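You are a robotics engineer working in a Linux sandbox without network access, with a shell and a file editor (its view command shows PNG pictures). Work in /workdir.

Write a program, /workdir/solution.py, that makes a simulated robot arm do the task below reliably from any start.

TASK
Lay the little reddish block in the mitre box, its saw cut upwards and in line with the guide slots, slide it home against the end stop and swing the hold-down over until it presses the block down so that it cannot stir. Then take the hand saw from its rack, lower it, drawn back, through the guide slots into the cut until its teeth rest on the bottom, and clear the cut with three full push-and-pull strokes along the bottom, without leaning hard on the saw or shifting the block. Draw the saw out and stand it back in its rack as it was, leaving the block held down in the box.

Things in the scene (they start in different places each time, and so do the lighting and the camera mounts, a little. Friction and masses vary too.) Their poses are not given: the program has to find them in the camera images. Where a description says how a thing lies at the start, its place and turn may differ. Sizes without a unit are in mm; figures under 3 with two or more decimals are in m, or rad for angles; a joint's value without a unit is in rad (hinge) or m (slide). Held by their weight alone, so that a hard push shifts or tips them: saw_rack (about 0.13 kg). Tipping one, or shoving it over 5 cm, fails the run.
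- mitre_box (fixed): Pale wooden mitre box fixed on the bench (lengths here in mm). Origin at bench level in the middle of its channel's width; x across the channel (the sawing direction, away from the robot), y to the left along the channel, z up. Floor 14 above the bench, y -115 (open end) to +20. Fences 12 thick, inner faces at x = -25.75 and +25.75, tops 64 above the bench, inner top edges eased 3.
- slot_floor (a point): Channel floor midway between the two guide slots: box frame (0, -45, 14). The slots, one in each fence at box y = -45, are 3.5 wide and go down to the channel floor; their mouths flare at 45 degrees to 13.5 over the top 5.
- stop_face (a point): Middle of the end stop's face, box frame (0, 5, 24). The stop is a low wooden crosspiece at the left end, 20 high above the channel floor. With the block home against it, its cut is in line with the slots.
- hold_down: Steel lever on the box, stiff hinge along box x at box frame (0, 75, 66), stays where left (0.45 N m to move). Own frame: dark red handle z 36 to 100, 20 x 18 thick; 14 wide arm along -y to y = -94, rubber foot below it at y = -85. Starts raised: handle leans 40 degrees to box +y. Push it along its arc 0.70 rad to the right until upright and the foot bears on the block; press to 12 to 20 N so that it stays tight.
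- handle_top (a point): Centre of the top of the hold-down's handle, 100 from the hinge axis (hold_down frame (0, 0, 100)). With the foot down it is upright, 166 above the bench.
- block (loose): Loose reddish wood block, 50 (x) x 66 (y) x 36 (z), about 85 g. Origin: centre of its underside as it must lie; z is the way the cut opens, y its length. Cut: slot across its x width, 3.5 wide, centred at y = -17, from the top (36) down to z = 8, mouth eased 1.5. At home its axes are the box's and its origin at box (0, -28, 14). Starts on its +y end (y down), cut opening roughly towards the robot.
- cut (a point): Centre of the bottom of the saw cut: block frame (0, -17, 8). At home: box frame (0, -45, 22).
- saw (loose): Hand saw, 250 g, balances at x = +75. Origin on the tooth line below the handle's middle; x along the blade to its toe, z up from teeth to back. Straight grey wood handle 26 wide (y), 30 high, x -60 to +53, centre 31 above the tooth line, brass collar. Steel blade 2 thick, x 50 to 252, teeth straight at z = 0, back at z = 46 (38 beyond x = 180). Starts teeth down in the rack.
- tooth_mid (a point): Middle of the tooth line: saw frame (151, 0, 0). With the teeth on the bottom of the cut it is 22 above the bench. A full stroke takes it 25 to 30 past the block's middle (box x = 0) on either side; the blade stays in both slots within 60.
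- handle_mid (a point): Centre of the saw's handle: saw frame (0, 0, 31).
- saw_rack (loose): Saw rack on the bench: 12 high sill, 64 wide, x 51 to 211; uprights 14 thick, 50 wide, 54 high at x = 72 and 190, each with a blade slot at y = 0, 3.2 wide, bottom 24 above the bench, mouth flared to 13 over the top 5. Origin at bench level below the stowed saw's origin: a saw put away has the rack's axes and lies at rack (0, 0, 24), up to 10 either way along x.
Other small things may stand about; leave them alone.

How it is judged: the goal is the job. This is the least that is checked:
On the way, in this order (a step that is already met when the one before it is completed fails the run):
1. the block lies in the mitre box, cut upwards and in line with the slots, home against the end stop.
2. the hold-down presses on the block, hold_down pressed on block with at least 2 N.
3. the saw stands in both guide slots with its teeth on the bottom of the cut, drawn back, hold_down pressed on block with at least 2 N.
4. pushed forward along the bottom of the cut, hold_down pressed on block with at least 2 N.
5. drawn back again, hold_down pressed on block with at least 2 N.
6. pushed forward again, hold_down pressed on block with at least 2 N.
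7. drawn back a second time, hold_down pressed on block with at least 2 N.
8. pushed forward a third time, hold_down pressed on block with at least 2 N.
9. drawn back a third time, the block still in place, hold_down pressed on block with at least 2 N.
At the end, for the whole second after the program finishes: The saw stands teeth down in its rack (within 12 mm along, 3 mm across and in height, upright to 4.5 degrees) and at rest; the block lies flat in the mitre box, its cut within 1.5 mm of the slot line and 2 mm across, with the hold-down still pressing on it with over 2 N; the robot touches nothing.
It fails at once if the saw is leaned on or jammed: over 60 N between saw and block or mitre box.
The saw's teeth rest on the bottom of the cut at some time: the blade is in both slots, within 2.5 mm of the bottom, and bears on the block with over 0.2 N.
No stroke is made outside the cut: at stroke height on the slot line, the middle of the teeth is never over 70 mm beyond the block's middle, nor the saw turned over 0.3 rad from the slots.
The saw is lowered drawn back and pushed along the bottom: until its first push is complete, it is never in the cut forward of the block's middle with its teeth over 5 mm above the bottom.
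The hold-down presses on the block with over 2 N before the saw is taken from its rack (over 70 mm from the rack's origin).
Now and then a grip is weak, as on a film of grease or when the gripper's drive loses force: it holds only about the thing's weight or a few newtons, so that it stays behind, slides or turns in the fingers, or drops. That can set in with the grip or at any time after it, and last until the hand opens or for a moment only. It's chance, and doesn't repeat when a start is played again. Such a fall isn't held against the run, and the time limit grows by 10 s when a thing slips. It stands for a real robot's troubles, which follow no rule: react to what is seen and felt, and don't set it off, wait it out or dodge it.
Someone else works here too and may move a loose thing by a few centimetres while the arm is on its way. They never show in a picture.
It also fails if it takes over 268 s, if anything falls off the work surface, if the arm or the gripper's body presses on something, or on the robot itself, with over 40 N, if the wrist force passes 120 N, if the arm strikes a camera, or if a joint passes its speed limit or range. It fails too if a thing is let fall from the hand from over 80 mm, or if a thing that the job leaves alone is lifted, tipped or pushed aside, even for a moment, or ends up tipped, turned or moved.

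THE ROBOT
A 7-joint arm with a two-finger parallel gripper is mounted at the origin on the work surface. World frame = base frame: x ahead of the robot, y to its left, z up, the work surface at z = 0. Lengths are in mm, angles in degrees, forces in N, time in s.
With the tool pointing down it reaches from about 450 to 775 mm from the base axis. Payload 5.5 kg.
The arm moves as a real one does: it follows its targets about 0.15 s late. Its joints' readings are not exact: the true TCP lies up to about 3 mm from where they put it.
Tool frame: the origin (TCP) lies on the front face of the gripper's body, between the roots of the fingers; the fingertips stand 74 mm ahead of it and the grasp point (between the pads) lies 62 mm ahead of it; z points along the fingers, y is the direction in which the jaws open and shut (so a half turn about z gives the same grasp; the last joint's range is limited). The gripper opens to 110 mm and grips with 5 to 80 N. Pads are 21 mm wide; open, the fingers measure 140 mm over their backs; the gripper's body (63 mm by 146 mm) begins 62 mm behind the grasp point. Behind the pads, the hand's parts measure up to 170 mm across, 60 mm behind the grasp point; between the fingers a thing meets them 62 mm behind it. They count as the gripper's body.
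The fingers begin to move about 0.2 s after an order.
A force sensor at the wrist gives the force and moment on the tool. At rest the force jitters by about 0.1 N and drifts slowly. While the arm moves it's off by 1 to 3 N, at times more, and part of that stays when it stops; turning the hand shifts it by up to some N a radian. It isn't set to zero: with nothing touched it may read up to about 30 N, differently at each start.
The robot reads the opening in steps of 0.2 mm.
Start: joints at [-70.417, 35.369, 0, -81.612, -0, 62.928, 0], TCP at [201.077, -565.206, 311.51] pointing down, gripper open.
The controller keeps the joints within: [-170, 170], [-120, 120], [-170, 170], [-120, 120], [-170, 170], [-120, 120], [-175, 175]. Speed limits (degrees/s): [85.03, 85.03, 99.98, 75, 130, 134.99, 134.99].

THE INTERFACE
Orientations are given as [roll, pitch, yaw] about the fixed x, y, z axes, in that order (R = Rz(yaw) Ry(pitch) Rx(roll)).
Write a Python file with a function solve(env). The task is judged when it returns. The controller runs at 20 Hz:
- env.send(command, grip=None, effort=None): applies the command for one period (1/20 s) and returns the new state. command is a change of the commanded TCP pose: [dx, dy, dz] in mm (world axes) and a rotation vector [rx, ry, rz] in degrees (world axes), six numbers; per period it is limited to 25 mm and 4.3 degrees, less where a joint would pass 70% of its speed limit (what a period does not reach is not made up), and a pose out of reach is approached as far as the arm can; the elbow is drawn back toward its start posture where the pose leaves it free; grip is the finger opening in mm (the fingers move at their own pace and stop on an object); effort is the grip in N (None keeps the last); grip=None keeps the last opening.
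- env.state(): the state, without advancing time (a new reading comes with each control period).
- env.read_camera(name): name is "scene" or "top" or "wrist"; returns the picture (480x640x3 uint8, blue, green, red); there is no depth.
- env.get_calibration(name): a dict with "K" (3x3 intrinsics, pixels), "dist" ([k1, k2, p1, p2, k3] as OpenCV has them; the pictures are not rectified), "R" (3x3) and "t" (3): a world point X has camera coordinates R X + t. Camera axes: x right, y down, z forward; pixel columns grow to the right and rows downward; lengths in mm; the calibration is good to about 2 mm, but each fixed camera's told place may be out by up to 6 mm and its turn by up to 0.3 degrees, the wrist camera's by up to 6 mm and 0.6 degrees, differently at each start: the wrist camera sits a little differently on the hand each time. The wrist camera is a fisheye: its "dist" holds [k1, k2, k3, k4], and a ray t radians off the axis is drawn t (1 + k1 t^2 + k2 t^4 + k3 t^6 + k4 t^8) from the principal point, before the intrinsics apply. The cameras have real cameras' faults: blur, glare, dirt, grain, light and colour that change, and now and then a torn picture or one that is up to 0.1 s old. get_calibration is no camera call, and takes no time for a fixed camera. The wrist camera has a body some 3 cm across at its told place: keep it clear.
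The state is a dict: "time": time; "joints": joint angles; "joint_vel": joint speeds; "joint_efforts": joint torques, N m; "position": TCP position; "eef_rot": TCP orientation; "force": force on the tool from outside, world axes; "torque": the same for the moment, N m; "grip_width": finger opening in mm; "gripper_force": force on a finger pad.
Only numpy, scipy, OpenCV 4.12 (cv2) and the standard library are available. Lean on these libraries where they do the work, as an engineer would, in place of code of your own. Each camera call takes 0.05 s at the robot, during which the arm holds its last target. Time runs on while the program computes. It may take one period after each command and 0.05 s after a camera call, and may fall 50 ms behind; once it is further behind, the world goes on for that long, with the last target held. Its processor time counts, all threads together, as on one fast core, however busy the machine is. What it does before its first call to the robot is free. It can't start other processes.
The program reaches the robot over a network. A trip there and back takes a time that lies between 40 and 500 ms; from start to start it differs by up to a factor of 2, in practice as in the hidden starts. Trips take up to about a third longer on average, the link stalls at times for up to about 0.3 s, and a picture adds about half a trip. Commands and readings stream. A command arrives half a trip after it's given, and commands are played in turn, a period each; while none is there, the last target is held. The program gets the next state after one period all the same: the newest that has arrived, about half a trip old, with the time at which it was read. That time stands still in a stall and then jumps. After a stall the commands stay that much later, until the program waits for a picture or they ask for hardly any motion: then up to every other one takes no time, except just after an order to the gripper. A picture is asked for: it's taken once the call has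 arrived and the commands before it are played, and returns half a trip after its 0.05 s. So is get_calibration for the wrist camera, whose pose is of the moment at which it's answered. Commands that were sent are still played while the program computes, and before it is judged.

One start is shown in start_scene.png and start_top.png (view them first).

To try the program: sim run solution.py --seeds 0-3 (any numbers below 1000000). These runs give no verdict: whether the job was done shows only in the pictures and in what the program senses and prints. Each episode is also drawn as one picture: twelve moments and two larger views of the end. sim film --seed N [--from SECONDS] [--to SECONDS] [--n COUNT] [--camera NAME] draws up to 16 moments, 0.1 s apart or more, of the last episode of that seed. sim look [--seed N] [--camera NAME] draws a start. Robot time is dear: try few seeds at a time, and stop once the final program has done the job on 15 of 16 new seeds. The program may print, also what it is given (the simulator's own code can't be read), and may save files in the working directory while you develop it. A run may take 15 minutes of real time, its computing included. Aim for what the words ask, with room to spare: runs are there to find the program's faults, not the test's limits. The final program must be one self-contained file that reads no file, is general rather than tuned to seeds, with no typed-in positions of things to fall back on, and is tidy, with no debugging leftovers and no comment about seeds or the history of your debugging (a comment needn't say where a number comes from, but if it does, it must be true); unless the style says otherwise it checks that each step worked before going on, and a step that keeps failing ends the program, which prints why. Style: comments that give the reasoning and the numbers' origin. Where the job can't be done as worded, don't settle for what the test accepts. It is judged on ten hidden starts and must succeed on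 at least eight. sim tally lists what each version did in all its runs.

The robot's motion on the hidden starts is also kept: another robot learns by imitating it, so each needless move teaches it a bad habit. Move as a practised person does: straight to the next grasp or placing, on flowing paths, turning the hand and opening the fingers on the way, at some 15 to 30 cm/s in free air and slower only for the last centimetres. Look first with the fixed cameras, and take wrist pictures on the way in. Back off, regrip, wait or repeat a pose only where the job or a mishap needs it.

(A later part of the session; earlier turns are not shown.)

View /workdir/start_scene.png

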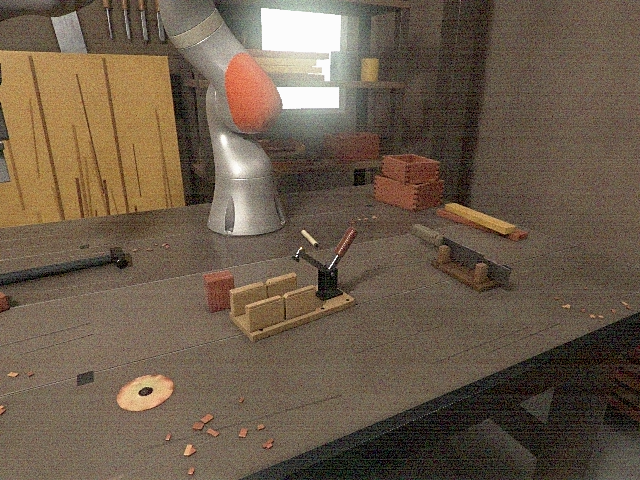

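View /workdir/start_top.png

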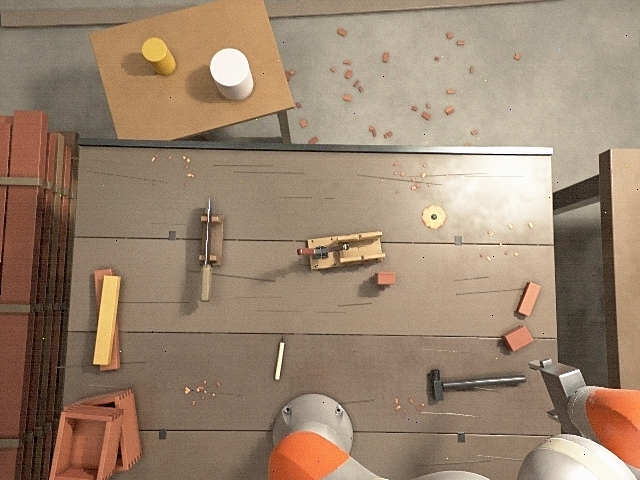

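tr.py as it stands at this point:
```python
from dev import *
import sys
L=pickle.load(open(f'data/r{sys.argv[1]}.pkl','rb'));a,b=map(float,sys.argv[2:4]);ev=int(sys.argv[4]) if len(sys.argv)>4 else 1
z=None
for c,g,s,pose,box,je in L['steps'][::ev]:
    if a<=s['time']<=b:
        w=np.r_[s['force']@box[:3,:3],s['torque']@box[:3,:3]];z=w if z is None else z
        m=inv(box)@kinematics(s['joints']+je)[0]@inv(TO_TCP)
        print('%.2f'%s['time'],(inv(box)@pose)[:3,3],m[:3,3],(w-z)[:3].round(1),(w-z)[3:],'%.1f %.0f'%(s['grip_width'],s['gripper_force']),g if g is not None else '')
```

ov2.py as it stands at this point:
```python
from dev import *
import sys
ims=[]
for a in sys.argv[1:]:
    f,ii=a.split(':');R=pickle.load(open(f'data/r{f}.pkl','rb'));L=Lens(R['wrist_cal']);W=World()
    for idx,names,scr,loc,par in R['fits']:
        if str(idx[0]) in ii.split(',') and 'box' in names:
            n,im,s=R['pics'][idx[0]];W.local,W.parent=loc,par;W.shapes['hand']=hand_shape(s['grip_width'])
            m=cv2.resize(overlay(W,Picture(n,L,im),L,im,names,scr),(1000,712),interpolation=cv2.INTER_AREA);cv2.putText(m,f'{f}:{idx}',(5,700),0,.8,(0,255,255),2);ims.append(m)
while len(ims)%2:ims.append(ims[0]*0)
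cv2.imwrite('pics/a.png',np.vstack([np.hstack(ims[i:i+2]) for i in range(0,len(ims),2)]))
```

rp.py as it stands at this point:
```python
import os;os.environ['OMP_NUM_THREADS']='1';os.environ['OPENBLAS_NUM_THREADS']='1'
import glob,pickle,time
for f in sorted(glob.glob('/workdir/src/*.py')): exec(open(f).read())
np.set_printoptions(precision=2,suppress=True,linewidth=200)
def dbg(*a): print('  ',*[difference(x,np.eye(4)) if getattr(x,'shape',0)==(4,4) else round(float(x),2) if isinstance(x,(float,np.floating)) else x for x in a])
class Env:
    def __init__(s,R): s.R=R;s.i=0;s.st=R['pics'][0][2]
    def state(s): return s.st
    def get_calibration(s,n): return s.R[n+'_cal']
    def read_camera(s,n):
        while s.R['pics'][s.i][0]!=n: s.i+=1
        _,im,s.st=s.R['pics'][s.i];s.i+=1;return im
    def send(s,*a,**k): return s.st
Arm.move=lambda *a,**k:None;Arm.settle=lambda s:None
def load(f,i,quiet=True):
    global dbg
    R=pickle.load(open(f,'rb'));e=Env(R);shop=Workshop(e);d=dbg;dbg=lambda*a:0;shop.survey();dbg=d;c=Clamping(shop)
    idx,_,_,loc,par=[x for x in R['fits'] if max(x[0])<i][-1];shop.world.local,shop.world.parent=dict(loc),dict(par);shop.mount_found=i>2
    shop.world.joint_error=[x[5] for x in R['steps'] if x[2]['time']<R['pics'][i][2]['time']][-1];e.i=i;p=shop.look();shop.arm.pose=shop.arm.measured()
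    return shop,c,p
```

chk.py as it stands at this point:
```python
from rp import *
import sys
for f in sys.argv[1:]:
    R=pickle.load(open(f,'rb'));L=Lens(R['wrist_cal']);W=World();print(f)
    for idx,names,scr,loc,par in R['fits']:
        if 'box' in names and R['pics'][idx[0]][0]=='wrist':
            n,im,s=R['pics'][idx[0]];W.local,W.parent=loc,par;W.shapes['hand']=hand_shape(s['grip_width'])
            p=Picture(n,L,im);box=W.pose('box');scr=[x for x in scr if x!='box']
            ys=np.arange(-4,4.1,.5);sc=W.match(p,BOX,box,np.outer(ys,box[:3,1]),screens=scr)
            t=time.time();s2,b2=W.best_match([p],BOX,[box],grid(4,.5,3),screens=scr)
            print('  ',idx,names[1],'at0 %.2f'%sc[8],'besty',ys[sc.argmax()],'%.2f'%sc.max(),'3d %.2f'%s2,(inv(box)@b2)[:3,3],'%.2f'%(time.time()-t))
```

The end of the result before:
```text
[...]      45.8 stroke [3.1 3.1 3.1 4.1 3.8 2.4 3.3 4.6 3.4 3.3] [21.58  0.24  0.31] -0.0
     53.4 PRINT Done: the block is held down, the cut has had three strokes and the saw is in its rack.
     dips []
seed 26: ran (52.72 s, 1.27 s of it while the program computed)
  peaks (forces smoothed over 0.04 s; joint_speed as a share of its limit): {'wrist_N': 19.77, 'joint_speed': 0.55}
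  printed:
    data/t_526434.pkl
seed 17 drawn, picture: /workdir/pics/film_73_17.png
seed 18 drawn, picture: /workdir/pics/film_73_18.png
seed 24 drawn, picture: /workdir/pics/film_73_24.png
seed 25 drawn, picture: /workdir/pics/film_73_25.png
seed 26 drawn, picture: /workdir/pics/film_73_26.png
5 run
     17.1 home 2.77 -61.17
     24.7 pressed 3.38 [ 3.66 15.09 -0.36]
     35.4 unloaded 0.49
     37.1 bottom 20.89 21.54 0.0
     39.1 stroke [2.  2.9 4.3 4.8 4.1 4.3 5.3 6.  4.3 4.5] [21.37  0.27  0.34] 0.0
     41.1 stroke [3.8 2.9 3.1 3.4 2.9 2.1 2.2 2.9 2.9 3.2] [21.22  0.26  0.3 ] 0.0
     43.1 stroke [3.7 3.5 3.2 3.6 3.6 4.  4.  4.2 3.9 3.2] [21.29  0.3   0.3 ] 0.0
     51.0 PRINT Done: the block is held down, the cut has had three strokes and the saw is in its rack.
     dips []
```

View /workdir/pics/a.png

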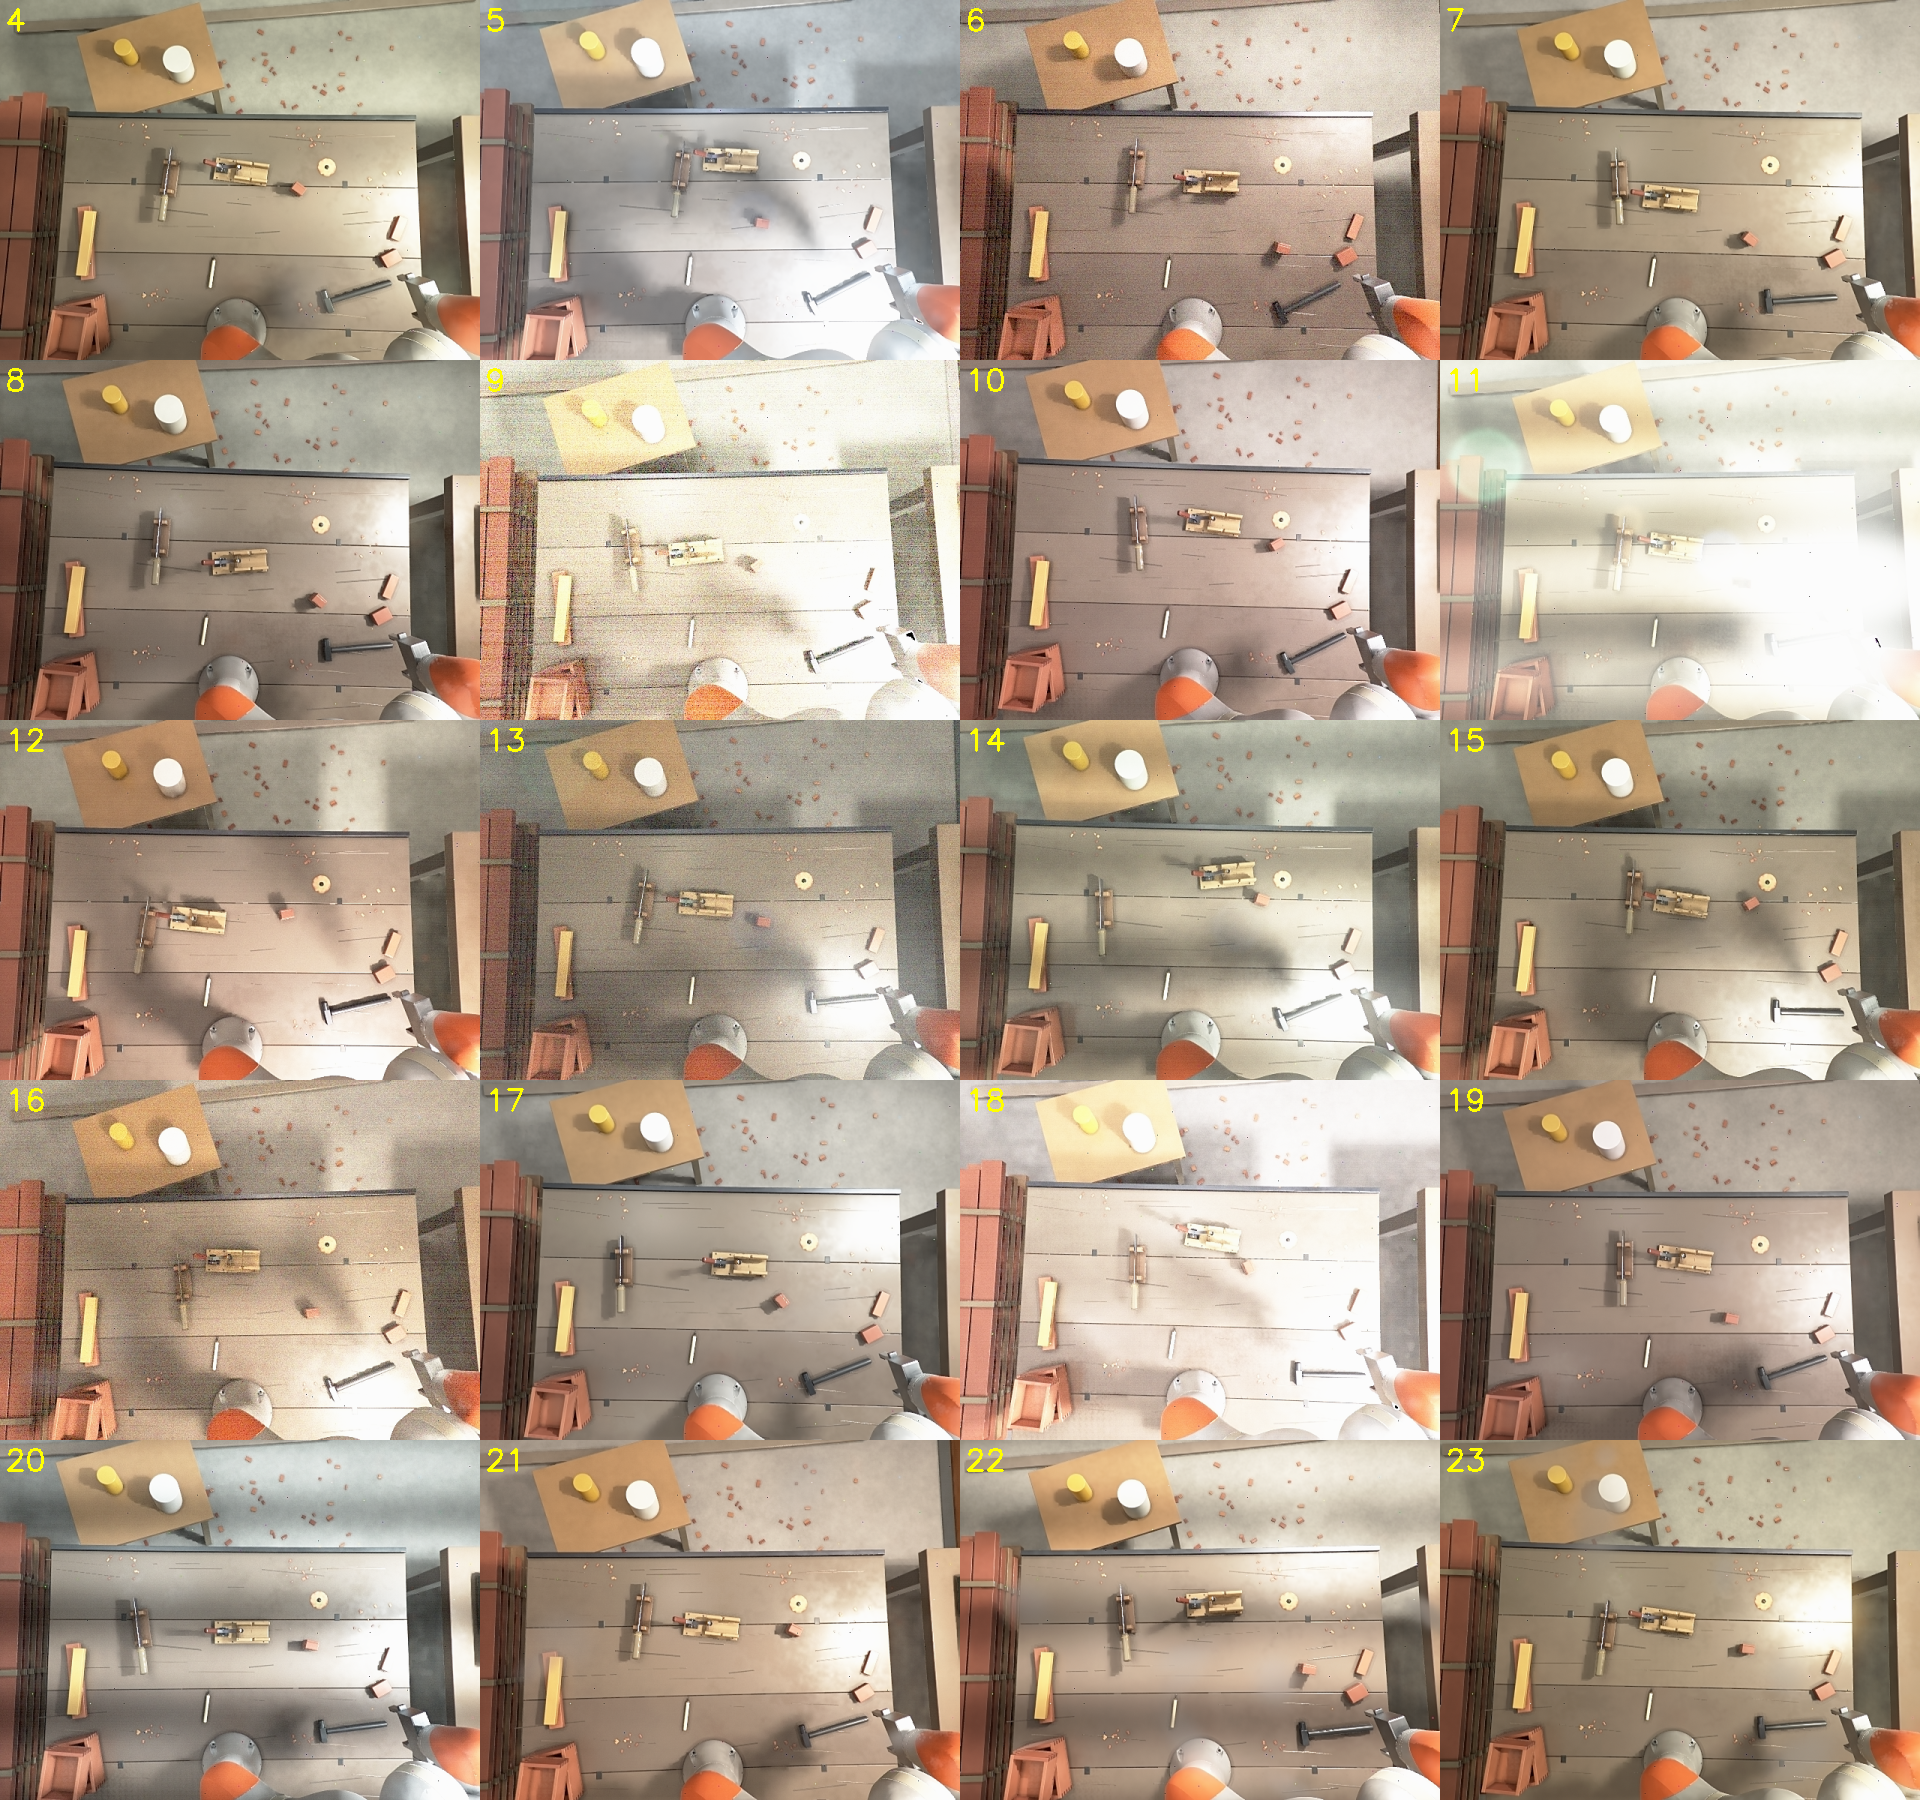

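```bash
cd /workdir && cp data/r24.pkl keep/n24.pkl; cp data/r17.pkl keep/n17.pkl; python3 - <<'E'
import pickle
R=pickle.load(open('/workdir/data/r24.pkl','rb'))
for i,x in R['marks']:print(x)
print([(f[0],f[1]) for f in R['fits']])
E
python3 tr.py 24 35 42.5 3 | cut -c1-150;  python3 ov2.py 24:6,7,8,9,10,11,12
```

View /workdir/pics/a.png

```text
1.1 box 0.55 [519. -21.] 0.0
1.3 rack 0.41 [378.68 329.38] -6.8
1.4 block 0.69 [ 519.67 -283.54] 79.5
5.2 refind block 0.08 0.84 0.86 [-30.89 -20.16  -2.  ]
5.2 red 0.72
7.3 refind block 0.93 0.93 0.93 [-0.75 -0.75  0.  ]
7.3 red 0.85
8.3 grasp [ 468.68 -298.54   58.02   -0.     -0.    -14.48] False
11.2 grasp [ 465.68 -298.56   58.      0.31  -35.      0.52] True
14.8 held 0.95
14.8 box 0.58 [ 1.28 -5.28 -0.02  0.02 -0.    0.08] [0.56]
14.8 inhand [ 0.01 -0.03  0.46 -0.11  0.01  0.01]
16.9 laid 0.0 0.75 0.92
20.3 home 2.36 -61.27
23.7 box 0.56 [ 0.89  1.03  0.11  0.   -0.02 -0.23] [0.56]
23.7 lever -0.65 [ 0.   -0.68  0.01 -0.   -0.    0.  ] 0.6
27.5 pressed 3.0 [ 2.6  15.15 -1.51]
30.3 refind rack 0.61 0.59 0.61 [-8.25  6.75  0.  ]
30.3 saw seen rack 0.58 [ 3.38  0.02 23.98 -0.41 -0.    0.03]
32.0 gripped [393.19 332.93  55.04   1.48  11.87  -7.11] [ 0.04 -0.8   0.39 -0.03  0.04 -0.02]
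34.8 carried 0.47 0.44 0.46 0.49
35.5 held saw 0.71 0.71
35.6 box 0.67 [-0.83  2.79 -0.01  0.01  0.01  0.02] [0.58]
35.6 over cut [-24.41   2.72  -0.08   0.04   0.     0.09]
37.3 unloaded -3.58
38.2 bottom 22.01 22.42 -1.58
40.2 stroke [ 1.4  0.8  0.8  1.   0.2  0.6  0.5 -0.3 -0.4  0.4] [21.18  0.16  0.3 ] -2.05
41.9 PRINT sawing: the saw gives way in the fingers
45.5 saw seen cut 0.45 [349.18 -65.82  -5.24  -0.76 -10.52  -0.83]
47.2 gripped [363.18 -66.    28.89   0.14  11.47  -0.77] [-0.24 -1.39 -0.18 -0.18  0.12 -0.16]
48.6 carried 0.46 0.49 0.55 0.57
49.2 held saw 0.68 0.58
49.2 box 0.68 [-0.12 -0.37 -0.01 -0.    0.    0.01] [0.63]
49.2 over cut [-23.6   -0.36   0.04  -0.07  -0.01   0.15]
51.1 unloaded -3.25
52.1 bottom 21.87 22.28 -1.58
54.1 stroke [ 1.   0.7  0.7  0.8  0.8  1.2 -0.2  1.2 -0.3 -1.3] [21.05  0.18  0.34] -1.99
55.7 PRINT sawing: the saw gives way in the fingers
59.5 saw seen cut 0.45 [348.93 -66.64  -5.27  -0.79 -10.51  -0.54]
61.2 gripped [362.94 -66.75  28.86   0.08  11.49  -0.47] [-0.74 -0.49  0.81 -0.07  0.17  0.02]
62.6 carried 0.46 0.52 0.54 0.57
63.3 held saw 0.68 0.6
63.3 box 0.65 [-0.07  0.87  0.01  0.   -0.    0.01] [0.68]
63.3 over cut [-23.5    0.79   0.05  -0.05  -0.01   0.12]
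65.1 unloaded -0.27
67.3 bottom 20.19 20.63 -2.06
69.3 stroke [ 0.9  0.7  1.1  1.3  0.7  1.3  0.7  0.4 -2.  -0.9] [19.41  0.16  0.36] -2.51
70.2 PRINT sawing: the saw gives way in the fingers
74.9 saw seen cut 0.44 [346.62 -66.15  -5.52  -0.88 -10.51  -0.57]
76.6 gripped [360.63 -66.26  28.61   0.1   13.48  -0.5 ] [-0.64 -0.69  1.11 -0.12  0.12 -0.17]
78.1 carried 0.51 0.49 0.55 0.58
78.7 held saw 0.68 0.59
78.7 box 0.75 [-0.13  0.02 -0.    0.    0.   -0.01] [0.74]
78.7 over cut [-24.07   0.06  -0.04  -0.04  -0.01   0.08]
80.4 unloaded 0.39
87.0 PRINT sawing: the teeth do not meet the bottom of the cut
87.0 PRINT Stopped: sawing failed 4 times.
[([0, 1], ['box', 'lever', 'block', 'rack', 'saw']), ([2], ['hand']), ([5], ['block']), ([6], ['box', 'hand', 'block']), ([8], ['box', 'hand', 'lever', 'block']), ([9], ['rack', 'saw']), ([10], ['box', 'hand', 'saw']), ([11], ['saw']), ([12], ['box', 'hand', 'saw']), ([13], ['saw']), ([14], ['box', 'hand', 'saw']), ([15], ['saw']), ([16], ['box', 'hand', 'saw'])]
35.08 [-135.  -45.  121.] [-135.01  -43.54  123.24] [0. 0. 0.] [0. 0. 0.] 25.7 80 
35.66 [-134.23  -47.73  121.08] [-134.28  -47.72  121.06] [-0.1  1.   1.1] [ 0.04 -0.02 -0.03] 25.7 80 
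35.81 [-137.47  -47.35  118.28] [-134.29  -47.68  121.05] [-0.1  1.   1.1] [ 0.06 -0.02 -0.01] 25.7 80 
35.96 [-148.72  -46.06  108.56] [-134.55  -47.67  120.81] [0.4 0.8 1.4] [ 0.04 -0.03 -0.01] 25.7 80 
36.11 [-157.57  -45.04   99.4 ] [-138.87  -47.21  116.98] [0.8 0.7 1.4] [ 0.04 -0.05 -0.01] 25.7 80 
36.25 [-158.63  -44.91   93.68] [-147.9   -46.22  109.08] [0.7 0.7 0.8] [ 0.03 -0.02 -0.01] 25.7 80 
36.41 [-158.63  -44.91   88.43] [-156.26  -45.24  100.15] [-0.6  1.3  0.5] [ 0.05  0.03 -0.  ] 25.7 80 
36.55 [-158.63  -44.91   83.18] [-158.29  -44.99   94.33] [-0.1  1.2  0.5] [ 0.05  0.   -0.  ] 25.7 80 
36.71 [-158.63  -44.91   77.82] [-158.53  -45.12   88.79] [-2.7 -2.9  9.3] [-0.72 -0.24 -0.32] 25.7 80 
36.83 [-158.63  -44.99   71.23] [-158.65  -45.18   84.88] [-4.6 -4.5  9.9] [-0.99  0.16 -0.44] 25.7 80 
37.01 [-158.63  -45.12   63.75] [-158.81  -45.33   78.21] [-2.8 -8.6  2.5] [-1.85  0.58 -0.81] 25.7 80 
37.15 [-158.63  -45.34   56.78] [-158.51  -45.44   72.19] [ 0.3 -8.5  5.7] [-1.69 -0.28 -0.73] 25.7 80 
37.29 [-158.63  -45.59   54.25] [-158.48  -45.57   65.32] [-0.8 -6.9  5.1] [-1.59 -0.31 -0.7 ] 25.7 80 
37.44 [-158.63  -45.83   54.14] [-158.51  -45.71   58.5 ] [-0.  -7.2  4. ] [-1.36 -0.3  -0.61] 25.7 80 
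37.61 [-158.63  -46.03   53.93] [-158.55  -45.91   54.89] [-0.3 -4.8  3.6] [-1.06 -0.24 -0.51] 25.7 80 
37.75 [-158.63  -46.19   53.72] [-158.55  -46.08   54.27] [-0.2 -3.4  3.1] [-0.83 -0.2  -0.41] 25.7 80 
37.90 [-158.63  -46.32   53.51] [-158.58  -46.2    53.98] [-0.3 -2.9  2.7] [-0.65 -0.19 -0.33] 25.7 80 
38.04 [-158.63  -46.42   53.3 ] [-158.6   -46.28   53.75] [ 0.1 -1.6  2.3] [-0.43 -0.16 -0.23] 25.7 80 
38.21 [-158.63  -46.48   53.09] [-158.66  -46.38   53.51] [-0.2 -0.9  2.1] [-0.27 -0.1  -0.16] 25.7 80 
38.35 [-158.07  -46.52   53.1 ] [-158.67  -46.44   53.31] [-0.1 -0.3  1.8] [-0.17 -0.09 -0.13] 25.7 80 
38.51 [-151.16  -46.54   53.22] [-158.73  -46.5    53.09] [ 0.3 -0.1  1.4] [-0.12 -0.09 -0.09] 25.7 80 
38.66 [-139.89  -46.56   53.33] [-157.64  -46.49   53.07] [-1.4  0.1  1. ] [-0.13  0.12 -0.09] 25.7 80 
38.78 [-126.7   -46.57   53.39] [-152.75  -46.52   53.16] [-1.1  0.6  1.1] [-0.03  0.06 -0.03] 25.7 80 
38.95 [-114.48  -46.57   53.39] [-141.38  -46.56   53.26] [-1.   0.6  0.9] [-0.13  0.11 -0.08] 25.7 80 
39.10 [-105.9   -46.58   53.31] [-128.77  -46.59   53.34] [-0.6 -0.7  0.9] [-0.27  0.14 -0.12] 25.7 80 
39.25 [-102.81  -46.62   53.12] [-116.73  -46.64   53.3 ] [-1.2 -1.4  1.3] [-0.45  0.21 -0.13] 25.7 80 
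39.40 [-105.9   -46.67   52.9 ] [-107.78  -46.67   53.25] [-1.7 -2.5  1. ] [-0.59  0.24 -0.15] 25.7 80 
39.52 [-114.48  -46.76   52.64] [-104.27  -46.73   53.11] [-1.4 -2.7  1.3] [-0.57  0.25 -0.14] 25.7 80 
39.70 [-126.7   -46.84   52.41] [-105.88  -46.81   52.9 ] [ 2.2 -1.5  1. ] [-0.5  -0.3  -0.12] 25.7 80 
39.84 [-139.89  -46.91   52.2 ] [-113.03  -46.84   52.63] [ 0.6 -0.7  1.3] [-0.28 -0.18 -0.08] 25.7 80 
40.00 [-151.16  -46.96   52.08] [-125.09  -46.86   52.39] [-0.8 -0.2  0.2] [ 0.03 -0.03 -0.03] 25.7 80 
40.16 [-158.07  -46.96   52.05] [-138.59  -46.97   52.16] [0.3 0.9 1. ] [ 0.05  0.01 -0.04] 25.7 80 
40.30 [-159.11  -46.96   52.08] [-149.2   -46.99   52.05] [-0.6  0.4  1.4] [ 0.03  0.03 -0.01] 25.7 80 
40.45 [-154.05  -46.96   52.15] [-156.58  -47.02   52.03] [-1.3  0.8  1.5] [0.03 0.05 0.  ] 25.7 80 
40.59 [-143.99  -46.96   52.25] [-158.53  -46.94   52.06] [-1.1  1.   0.9] [ 0.04  0.06 -0.03] 25.7 80 
40.75 [-131.13  -46.96   52.32] [-154.37  -46.93   52.12] [-0.4  0.   0.8] [ 0.03  0.04 -0.02] 25.7 80 
40.91 [-118.27  -46.96   52.32] [-144.57  -46.93   52.2 ] [-0.3  1.   1. ] [ 0.01  0.02 -0.01] 25.7 80 
41.04 [-108.22  -46.96   52.24] [-133.75  -46.92   52.24] [0.2 1.1 1.4] [ 0.04 -0.01 -0.01] 25.7 80 
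41.21 [-103.16  -46.96   52.08] [-119.75  -46.9    52.25] [-0.4  0.3  0.9] [ 0.03 -0.02 -0.01] 25.7 80 
41.35 [-104.19  -46.96   51.85] [-110.19  -46.89   52.18] [0.7 0.7 1.2] [ 0.08 -0.05 -0.01] 25.7 80 
41.51 [-111.1   -46.96   51.59] [-104.35  -46.91   52.02] [0.5 0.6 0.9] [-0.01 -0.04 -0.04] 25.7 80 
41.66 [-122.38  -46.96   51.33] [-104.91  -46.99   51.8 ] [ 0.9 -0.4  1.2] [-0.12 -0.13 -0.04] 25.7 80 
41.81 [-135.56  -46.97   51.11] [-111.05  -46.99   51.54] [1.2 1.  0.6] [-0.02 -0.08 -0.  ] 25.7 80 
41.94 [-147.78  -46.97   50.98] [-120.38  -47.     51.31] [-0.2  1.1  1.3] [ 0.04 -0.03 -0.01] 25.7 80 
42.11 [-148.73  -46.79   51.16] [-134.39  -47.     51.07] [-0.8  1.2  1.5] [ 0.03 -0.   -0.01] 25.7 80 
42.26 [-153.42  -45.9    52.03] [-144.95  -47.05   50.98] [-1.   1.   1.3] [ 0.04  0.09 -0.02] 25.7 80 
42.40 [-157.85  -45.06   52.86] [-148.48  -46.78   51.15] [0.  0.5 1.1] [ 0.04 -0.02 -0.01] 25.7 80
```

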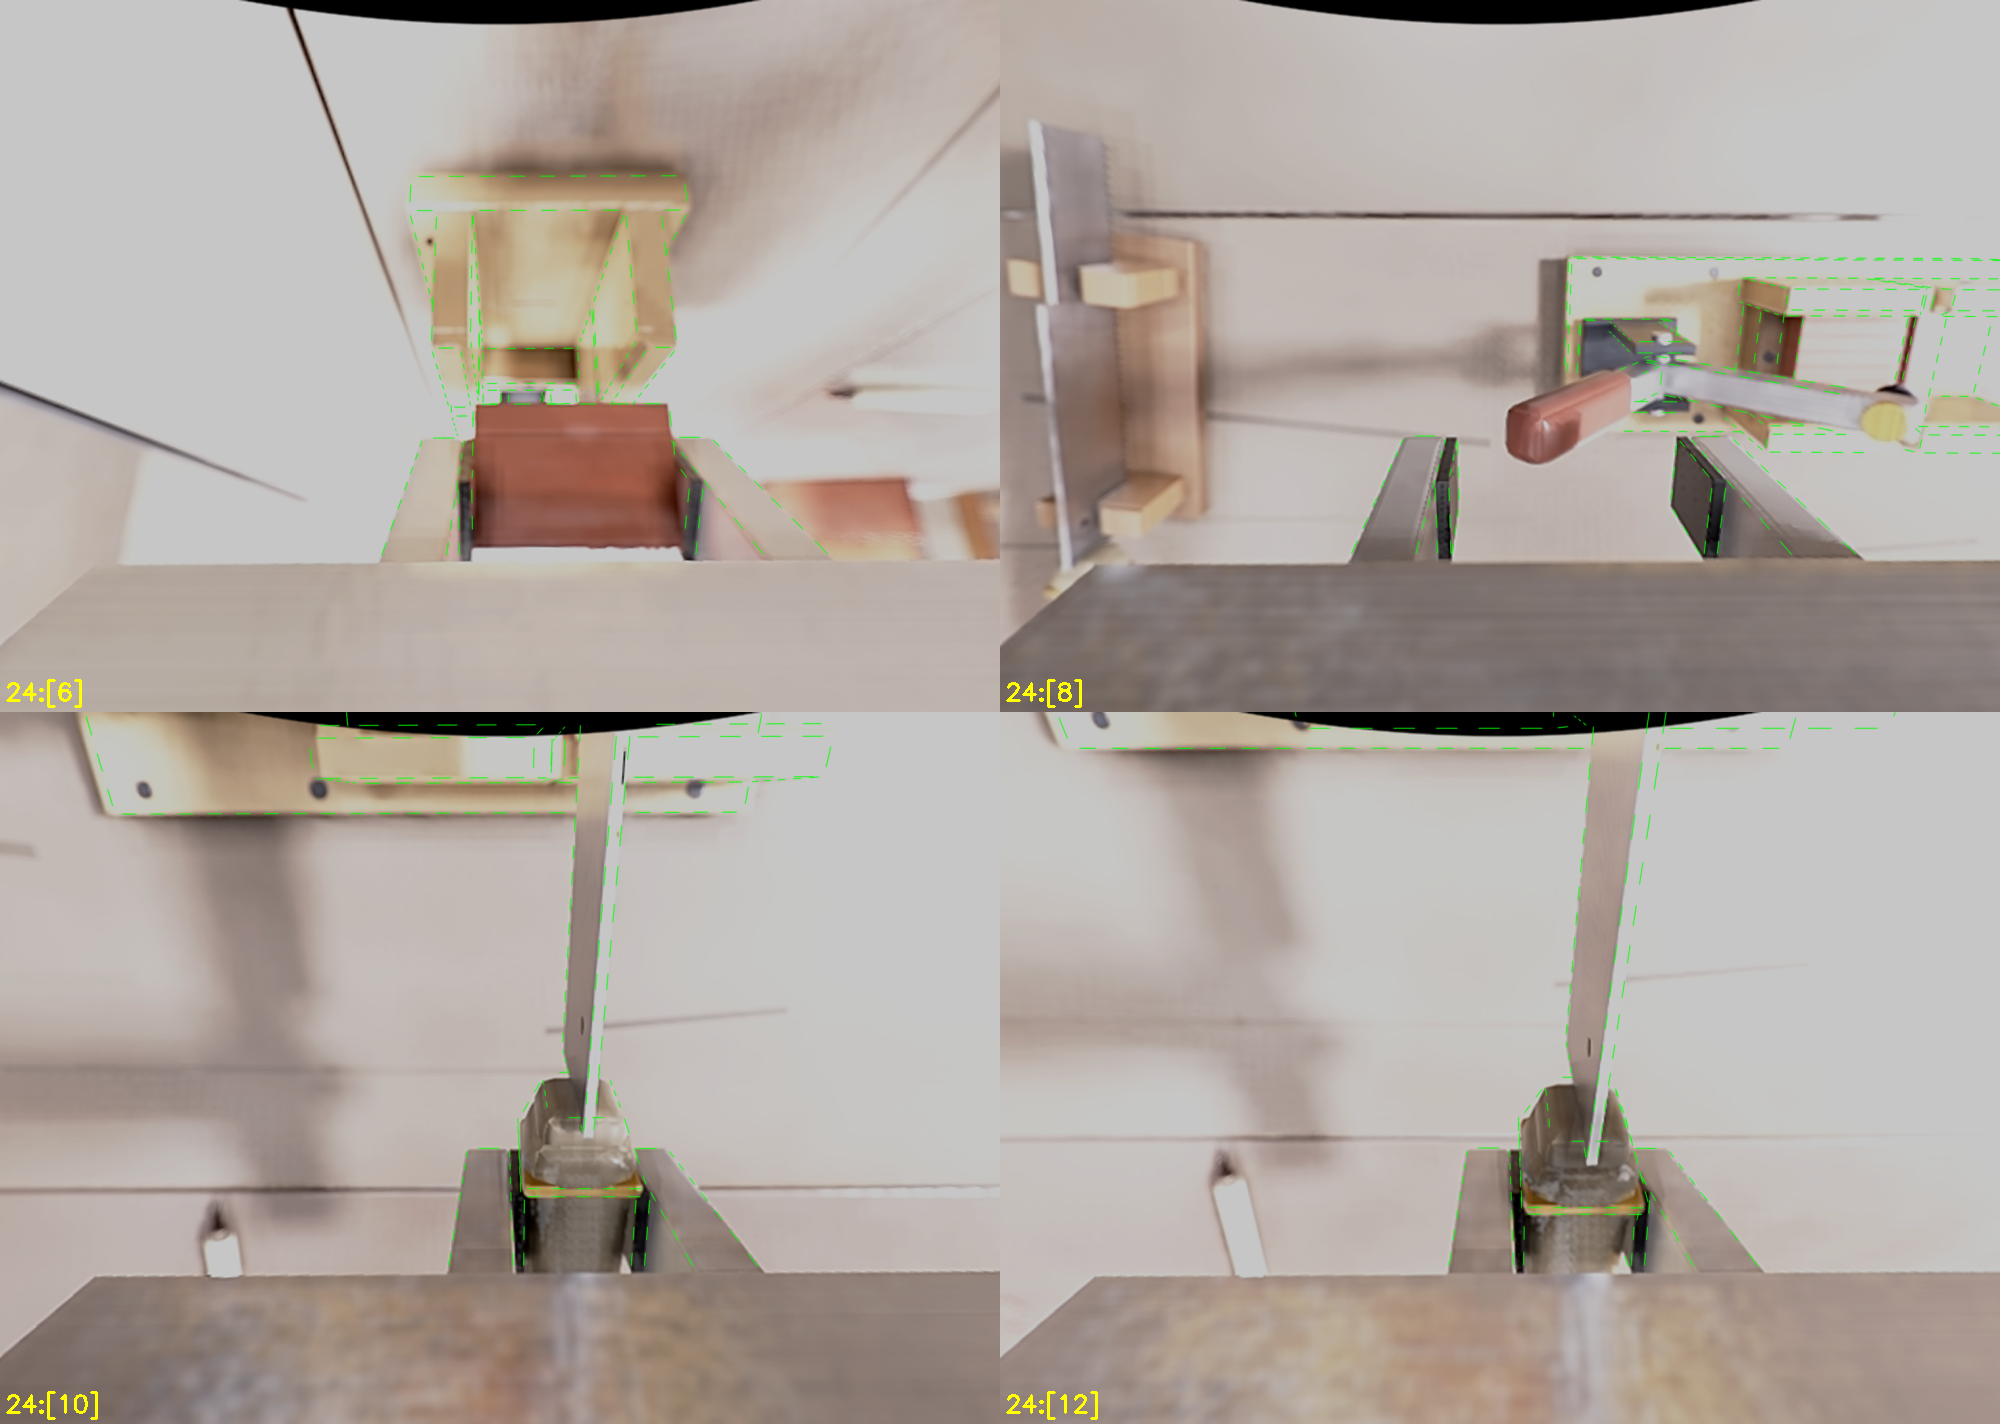

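```bash
cd /workdir && cat > chk.py <<'E'
from rp import *
import sys,re
G=Shape([fence_half(s, *y) for s in (-1, 1) for y in ((-115, -46.75), (20, -43.25))],piece=6.,bulk=[cuboid((-47, 47), (-115, 107.3), (0, 14))])
print('ys',np.arange(-4,4.1,.5))
for f in sys.argv[1:]:
    R=pickle.load(open(f,'rb'));L=Lens(R['wrist_cal']);W=World();print(f,[x.split()[-1] for i,x in R['marks'] if 'stroke [' in x][:1])
    for idx,names,scr,loc,par in R['fits']:
        if 'box' in names and 'saw' in names and R['pics'][idx[0]][0]=='wrist':
            n,im,s=R['pics'][idx[0]];W.local,W.parent=loc,par;W.shapes['hand']=hand_shape(s['grip_width'])
            p=Picture(n,L,im);box=W.pose('box');scr=[x for x in scr if x!='box']
            ys=np.arange(-4,4.1,.5);xs=np.arange(-3,3.1,.5)
            for sh in (BOX,G):
                sc=np.array([W.match(p,sh,box,np.outer(ys,box[:3,1])+x*box[:3,0],screens=scr) for x in xs]);i,j=np.unravel_index(sc.argmax(),sc.shape)
                print('   x %5.1f y %5.1f'%(xs[i],ys[j]),(sc[i]*100).astype(int))
            break
E
python3 chk.py data/r{11,12,13,14,15,16,17,18,19,21,22,23,24,25,26}.pkl; python3 tr.py 24 79.2 82 3 | cut -c1-150; python3 -c "
import pickle
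for s in (11,12,24,25):
    c=pickle.load(open(f'data/r{s}.pkl','rb'))['wrist_cal'];print(c['K'],c['dist'])"
```

```text
ys [-4.  -3.5 -3.  -2.5 -2.  -1.5 -1.  -0.5  0.   0.5  1.   1.5  2.   2.5  3.   3.5  4. ]
data/r11.pkl ['0.0']
   x   0.0 y  -0.5 [58 61 63 65 66 66 69 72 72 70 68 67 66 65 64 62 59]
   x   0.0 y   0.0 [51 51 52 54 55 55 60 66 67 65 62 58 54 51 51 51 52]
data/r12.pkl ['-0.27']
   x   0.0 y  -1.0 [58 58 58 59 62 66 69 68 68 67 63 62 62 62 58 55 54]
   x   0.0 y  -1.0 [55 55 54 55 58 61 64 62 63 63 60 56 53 51 51 54 55]
data/r13.pkl ['-0.14']
   x   0.0 y   0.5 [69 72 72 72 74 75 76 77 78 79 78 74 72 69 67 67 67]
   x   0.0 y  -0.5 [55 56 57 60 64 67 72 75 75 71 67 62 58 57 58 58 57]
data/r14.pkl ['0.0']
   x   0.0 y   0.0 [47 49 49 48 48 50 53 55 56 55 53 49 47 48 50 50 47]
   x   0.0 y   0.0 [37 35 35 36 38 41 48 52 55 54 50 44 41 41 38 35 35]
data/r15.pkl ['0.0']
   x   0.5 y   0.5 [63 65 65 64 64 65 66 69 71 71 69 66 65 65 65 66 65]
   x   0.0 y   0.0 [44 43 43 45 51 56 62 69 69 64 55 48 47 49 52 52 51]
data/r16.pkl ['-0.18']
   x   0.5 y   0.0 [47 50 51 51 52 55 57 59 60 59 55 53 52 53 53 52 52]
   x   0.0 y   0.0 [35 36 37 41 44 48 52 57 57 54 48 45 43 44 43 40 39]
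data/r17.pkl ['-0.11']
   x  -0.5 y   0.5 [59 60 60 62 64 65 67 69 70 70 69 70 69 68 66 63 61]
   x   0.0 y   0.0 [50 53 57 63 67 68 71 75 76 73 69 63 59 54 49 47 46]
data/r18.pkl ['0.0']
   x   0.0 y   0.0 [52 54 55 57 58 59 61 63 64 62 60 56 55 57 57 55 53]
   x   0.0 y   0.0 [39 39 39 41 45 48 51 56 58 56 50 48 46 44 44 41 41]
data/r19.pkl ['-0.32']
   x   0.0 y   0.0 [52 53 52 53 55 57 59 61 61 60 58 58 57 57 57 57 55]
   x   0.0 y   0.0 [44 44 44 46 51 56 61 63 64 61 54 51 49 46 44 43 44]
data/r21.pkl ['-0.63']
   x   0.0 y  -0.5 [70 71 71 72 72 74 75 76 75 73 73 73 73 73 73 72 69]
   x   0.0 y  -0.5 [58 60 61 64 65 69 73 75 74 72 67 61 60 56 53 52 52]
data/r22.pkl ['-0.08']
   x   0.0 y  -0.5 [48 49 51 53 55 57 61 63 62 62 61 60 58 57 57 56 53]
   x   0.0 y   0.0 [51 50 51 53 54 59 66 70 72 71 66 61 56 54 52 51 49]
data/r23.pkl ['-0.22']
   x   0.0 y   0.5 [61 61 62 65 68 70 72 74 74 74 73 71 69 69 70 70 68]
   x   0.0 y   0.0 [56 57 58 62 67 70 70 76 76 74 70 69 66 64 64 62 59]
data/r24.pkl ['-2.05']
   x   0.5 y   1.5 [54 57 58 58 59 59 57 58 59 60 61 62 60 58 57 59 59]
   x   0.0 y  -3.0 [53 54 54 54 52 49 46 46 46 46 47 48 49 46 44 42 41]
data/r25.pkl ['-0.0']
   x   0.0 y   0.0 [52 54 55 56 57 60 62 64 65 63 62 58 55 54 55 56 57]
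   x   0.0 y   0.0 [38 37 34 35 38 43 49 54 57 55 48 41 38 39 41 39 38]
data/r26.pkl ['0.0']
   x   0.5 y   0.0 [51 54 56 56 57 59 62 66 69 69 66 64 62 62 62 61 59]
   x   0.0 y   0.0 [49 50 49 51 54 58 65 69 69 65 57 52 52 52 50 49 50]
79.32 [-158.99  -44.81   95.28] [-146.02  -44.97  111.16] [0. 0. 0.] [0. 0. 0.] 25.7 80 
79.47 [-158.99  -44.81   90.03] [-155.18  -44.9   102.09] [-0.6  0.8 -1.4] [-0.    0.07 -0.  ] 25.7 80 
79.62 [-158.99  -44.81   84.78] [-158.41  -44.83   95.62] [-0.2  0.6 -0.8] [ 0.01  0.02 -0.01] 25.7 80 
79.77 [-158.99  -44.81   79.51] [-158.87  -44.98   90.33] [-1.9 -3.7  7.8] [-0.83  0.03 -0.24] 25.7 80 
79.92 [-158.99  -44.9    73.42] [-159.12  -45.12   84.86] [-4.5 -5.2  8.2] [-1.1   0.51 -0.28] 25.7 80 
80.08 [-158.99  -45.06   66.05] [-159.29  -45.18   79.47] [-5.8 -5.8  8.2] [-1.22  0.74 -0.32] 25.7 80 
80.22 [-158.99  -45.24   58.65] [-159.28  -45.27   73.23] [-6.2 -6.4  8.3] [-1.27  0.8  -0.36] 25.7 80 
80.38 [-158.99  -45.43   54.46] [-159.08  -45.6    65.91] [-1.2 -9.6  3.6] [-1.83 -0.08 -0.49] 25.7 80 
80.53 [-158.99  -45.7    54.18] [-158.91  -45.8    58.96] [ 0.3 -9.   3.2] [-1.69 -0.21 -0.45] 25.7 80 
80.67 [-158.99  -45.97   53.97] [-158.96  -45.93   55.27] [-0.3 -8.2  2.6] [-1.48 -0.18 -0.41] 25.7 80 
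80.83 [-158.99  -46.2    53.76] [-158.95  -46.12   54.3 ] [-0.1 -6.5  2.9] [-1.22 -0.15 -0.33] 25.7 80 
80.96 [-158.99  -46.4    53.55] [-158.95  -46.28   54.04] [-0.  -5.4  2.1] [-1.01 -0.09 -0.29] 25.7 80 
81.12 [-158.99  -46.55   53.34] [-158.97  -46.43   53.79] [-0.  -4.3  1.6] [-0.79 -0.11 -0.23] 25.7 80 
81.25 [-158.99  -46.67   53.13] [-158.94  -46.56   53.61] [ 0.3 -3.3  0.8] [-0.6  -0.09 -0.19] 25.7 80 
81.42 [-158.99  -46.76   52.92] [-159.    -46.69   53.36] [ 0.3 -2.2  0.5] [-0.44 -0.07 -0.14] 25.7 80 
81.58 [-158.99  -46.82   52.71] [-158.98  -46.75   53.12] [ 0.2 -1.4  0.1] [-0.32 -0.04 -0.08] 25.7 80 
81.72 [-158.99  -46.87   52.5 ] [-159.    -46.83   52.91] [-0.  -1.  -0.2] [-0.23 -0.04 -0.08] 25.7 80 
81.87 [-158.99  -46.9    52.29] [-159.01  -46.86   52.7 ] [ 0.1 -0.6 -0.2] [-0.18 -0.02 -0.07] 25.7 80 
[[419.3   0.  319.5]
 [  0.  419.  239.5]
 [  0.    0.    1. ]] [-0.012  0.     0.     0.   ]
[[419.3   0.  319.5]
 [  0.  419.  239.5]
 [  0.    0.    1. ]] [-0.012  0.     0.     0.   ]
[[419.3   0.  319.5]
 [  0.  419.  239.5]
 [  0.    0.    1. ]] [-0.012  0.     0.     0.   ]
[[419.3   0.  319.5]
 [  0.  419.  239.5]
 [  0.    0.    1. ]] [-0.012  0.     0.     0.   ]
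```

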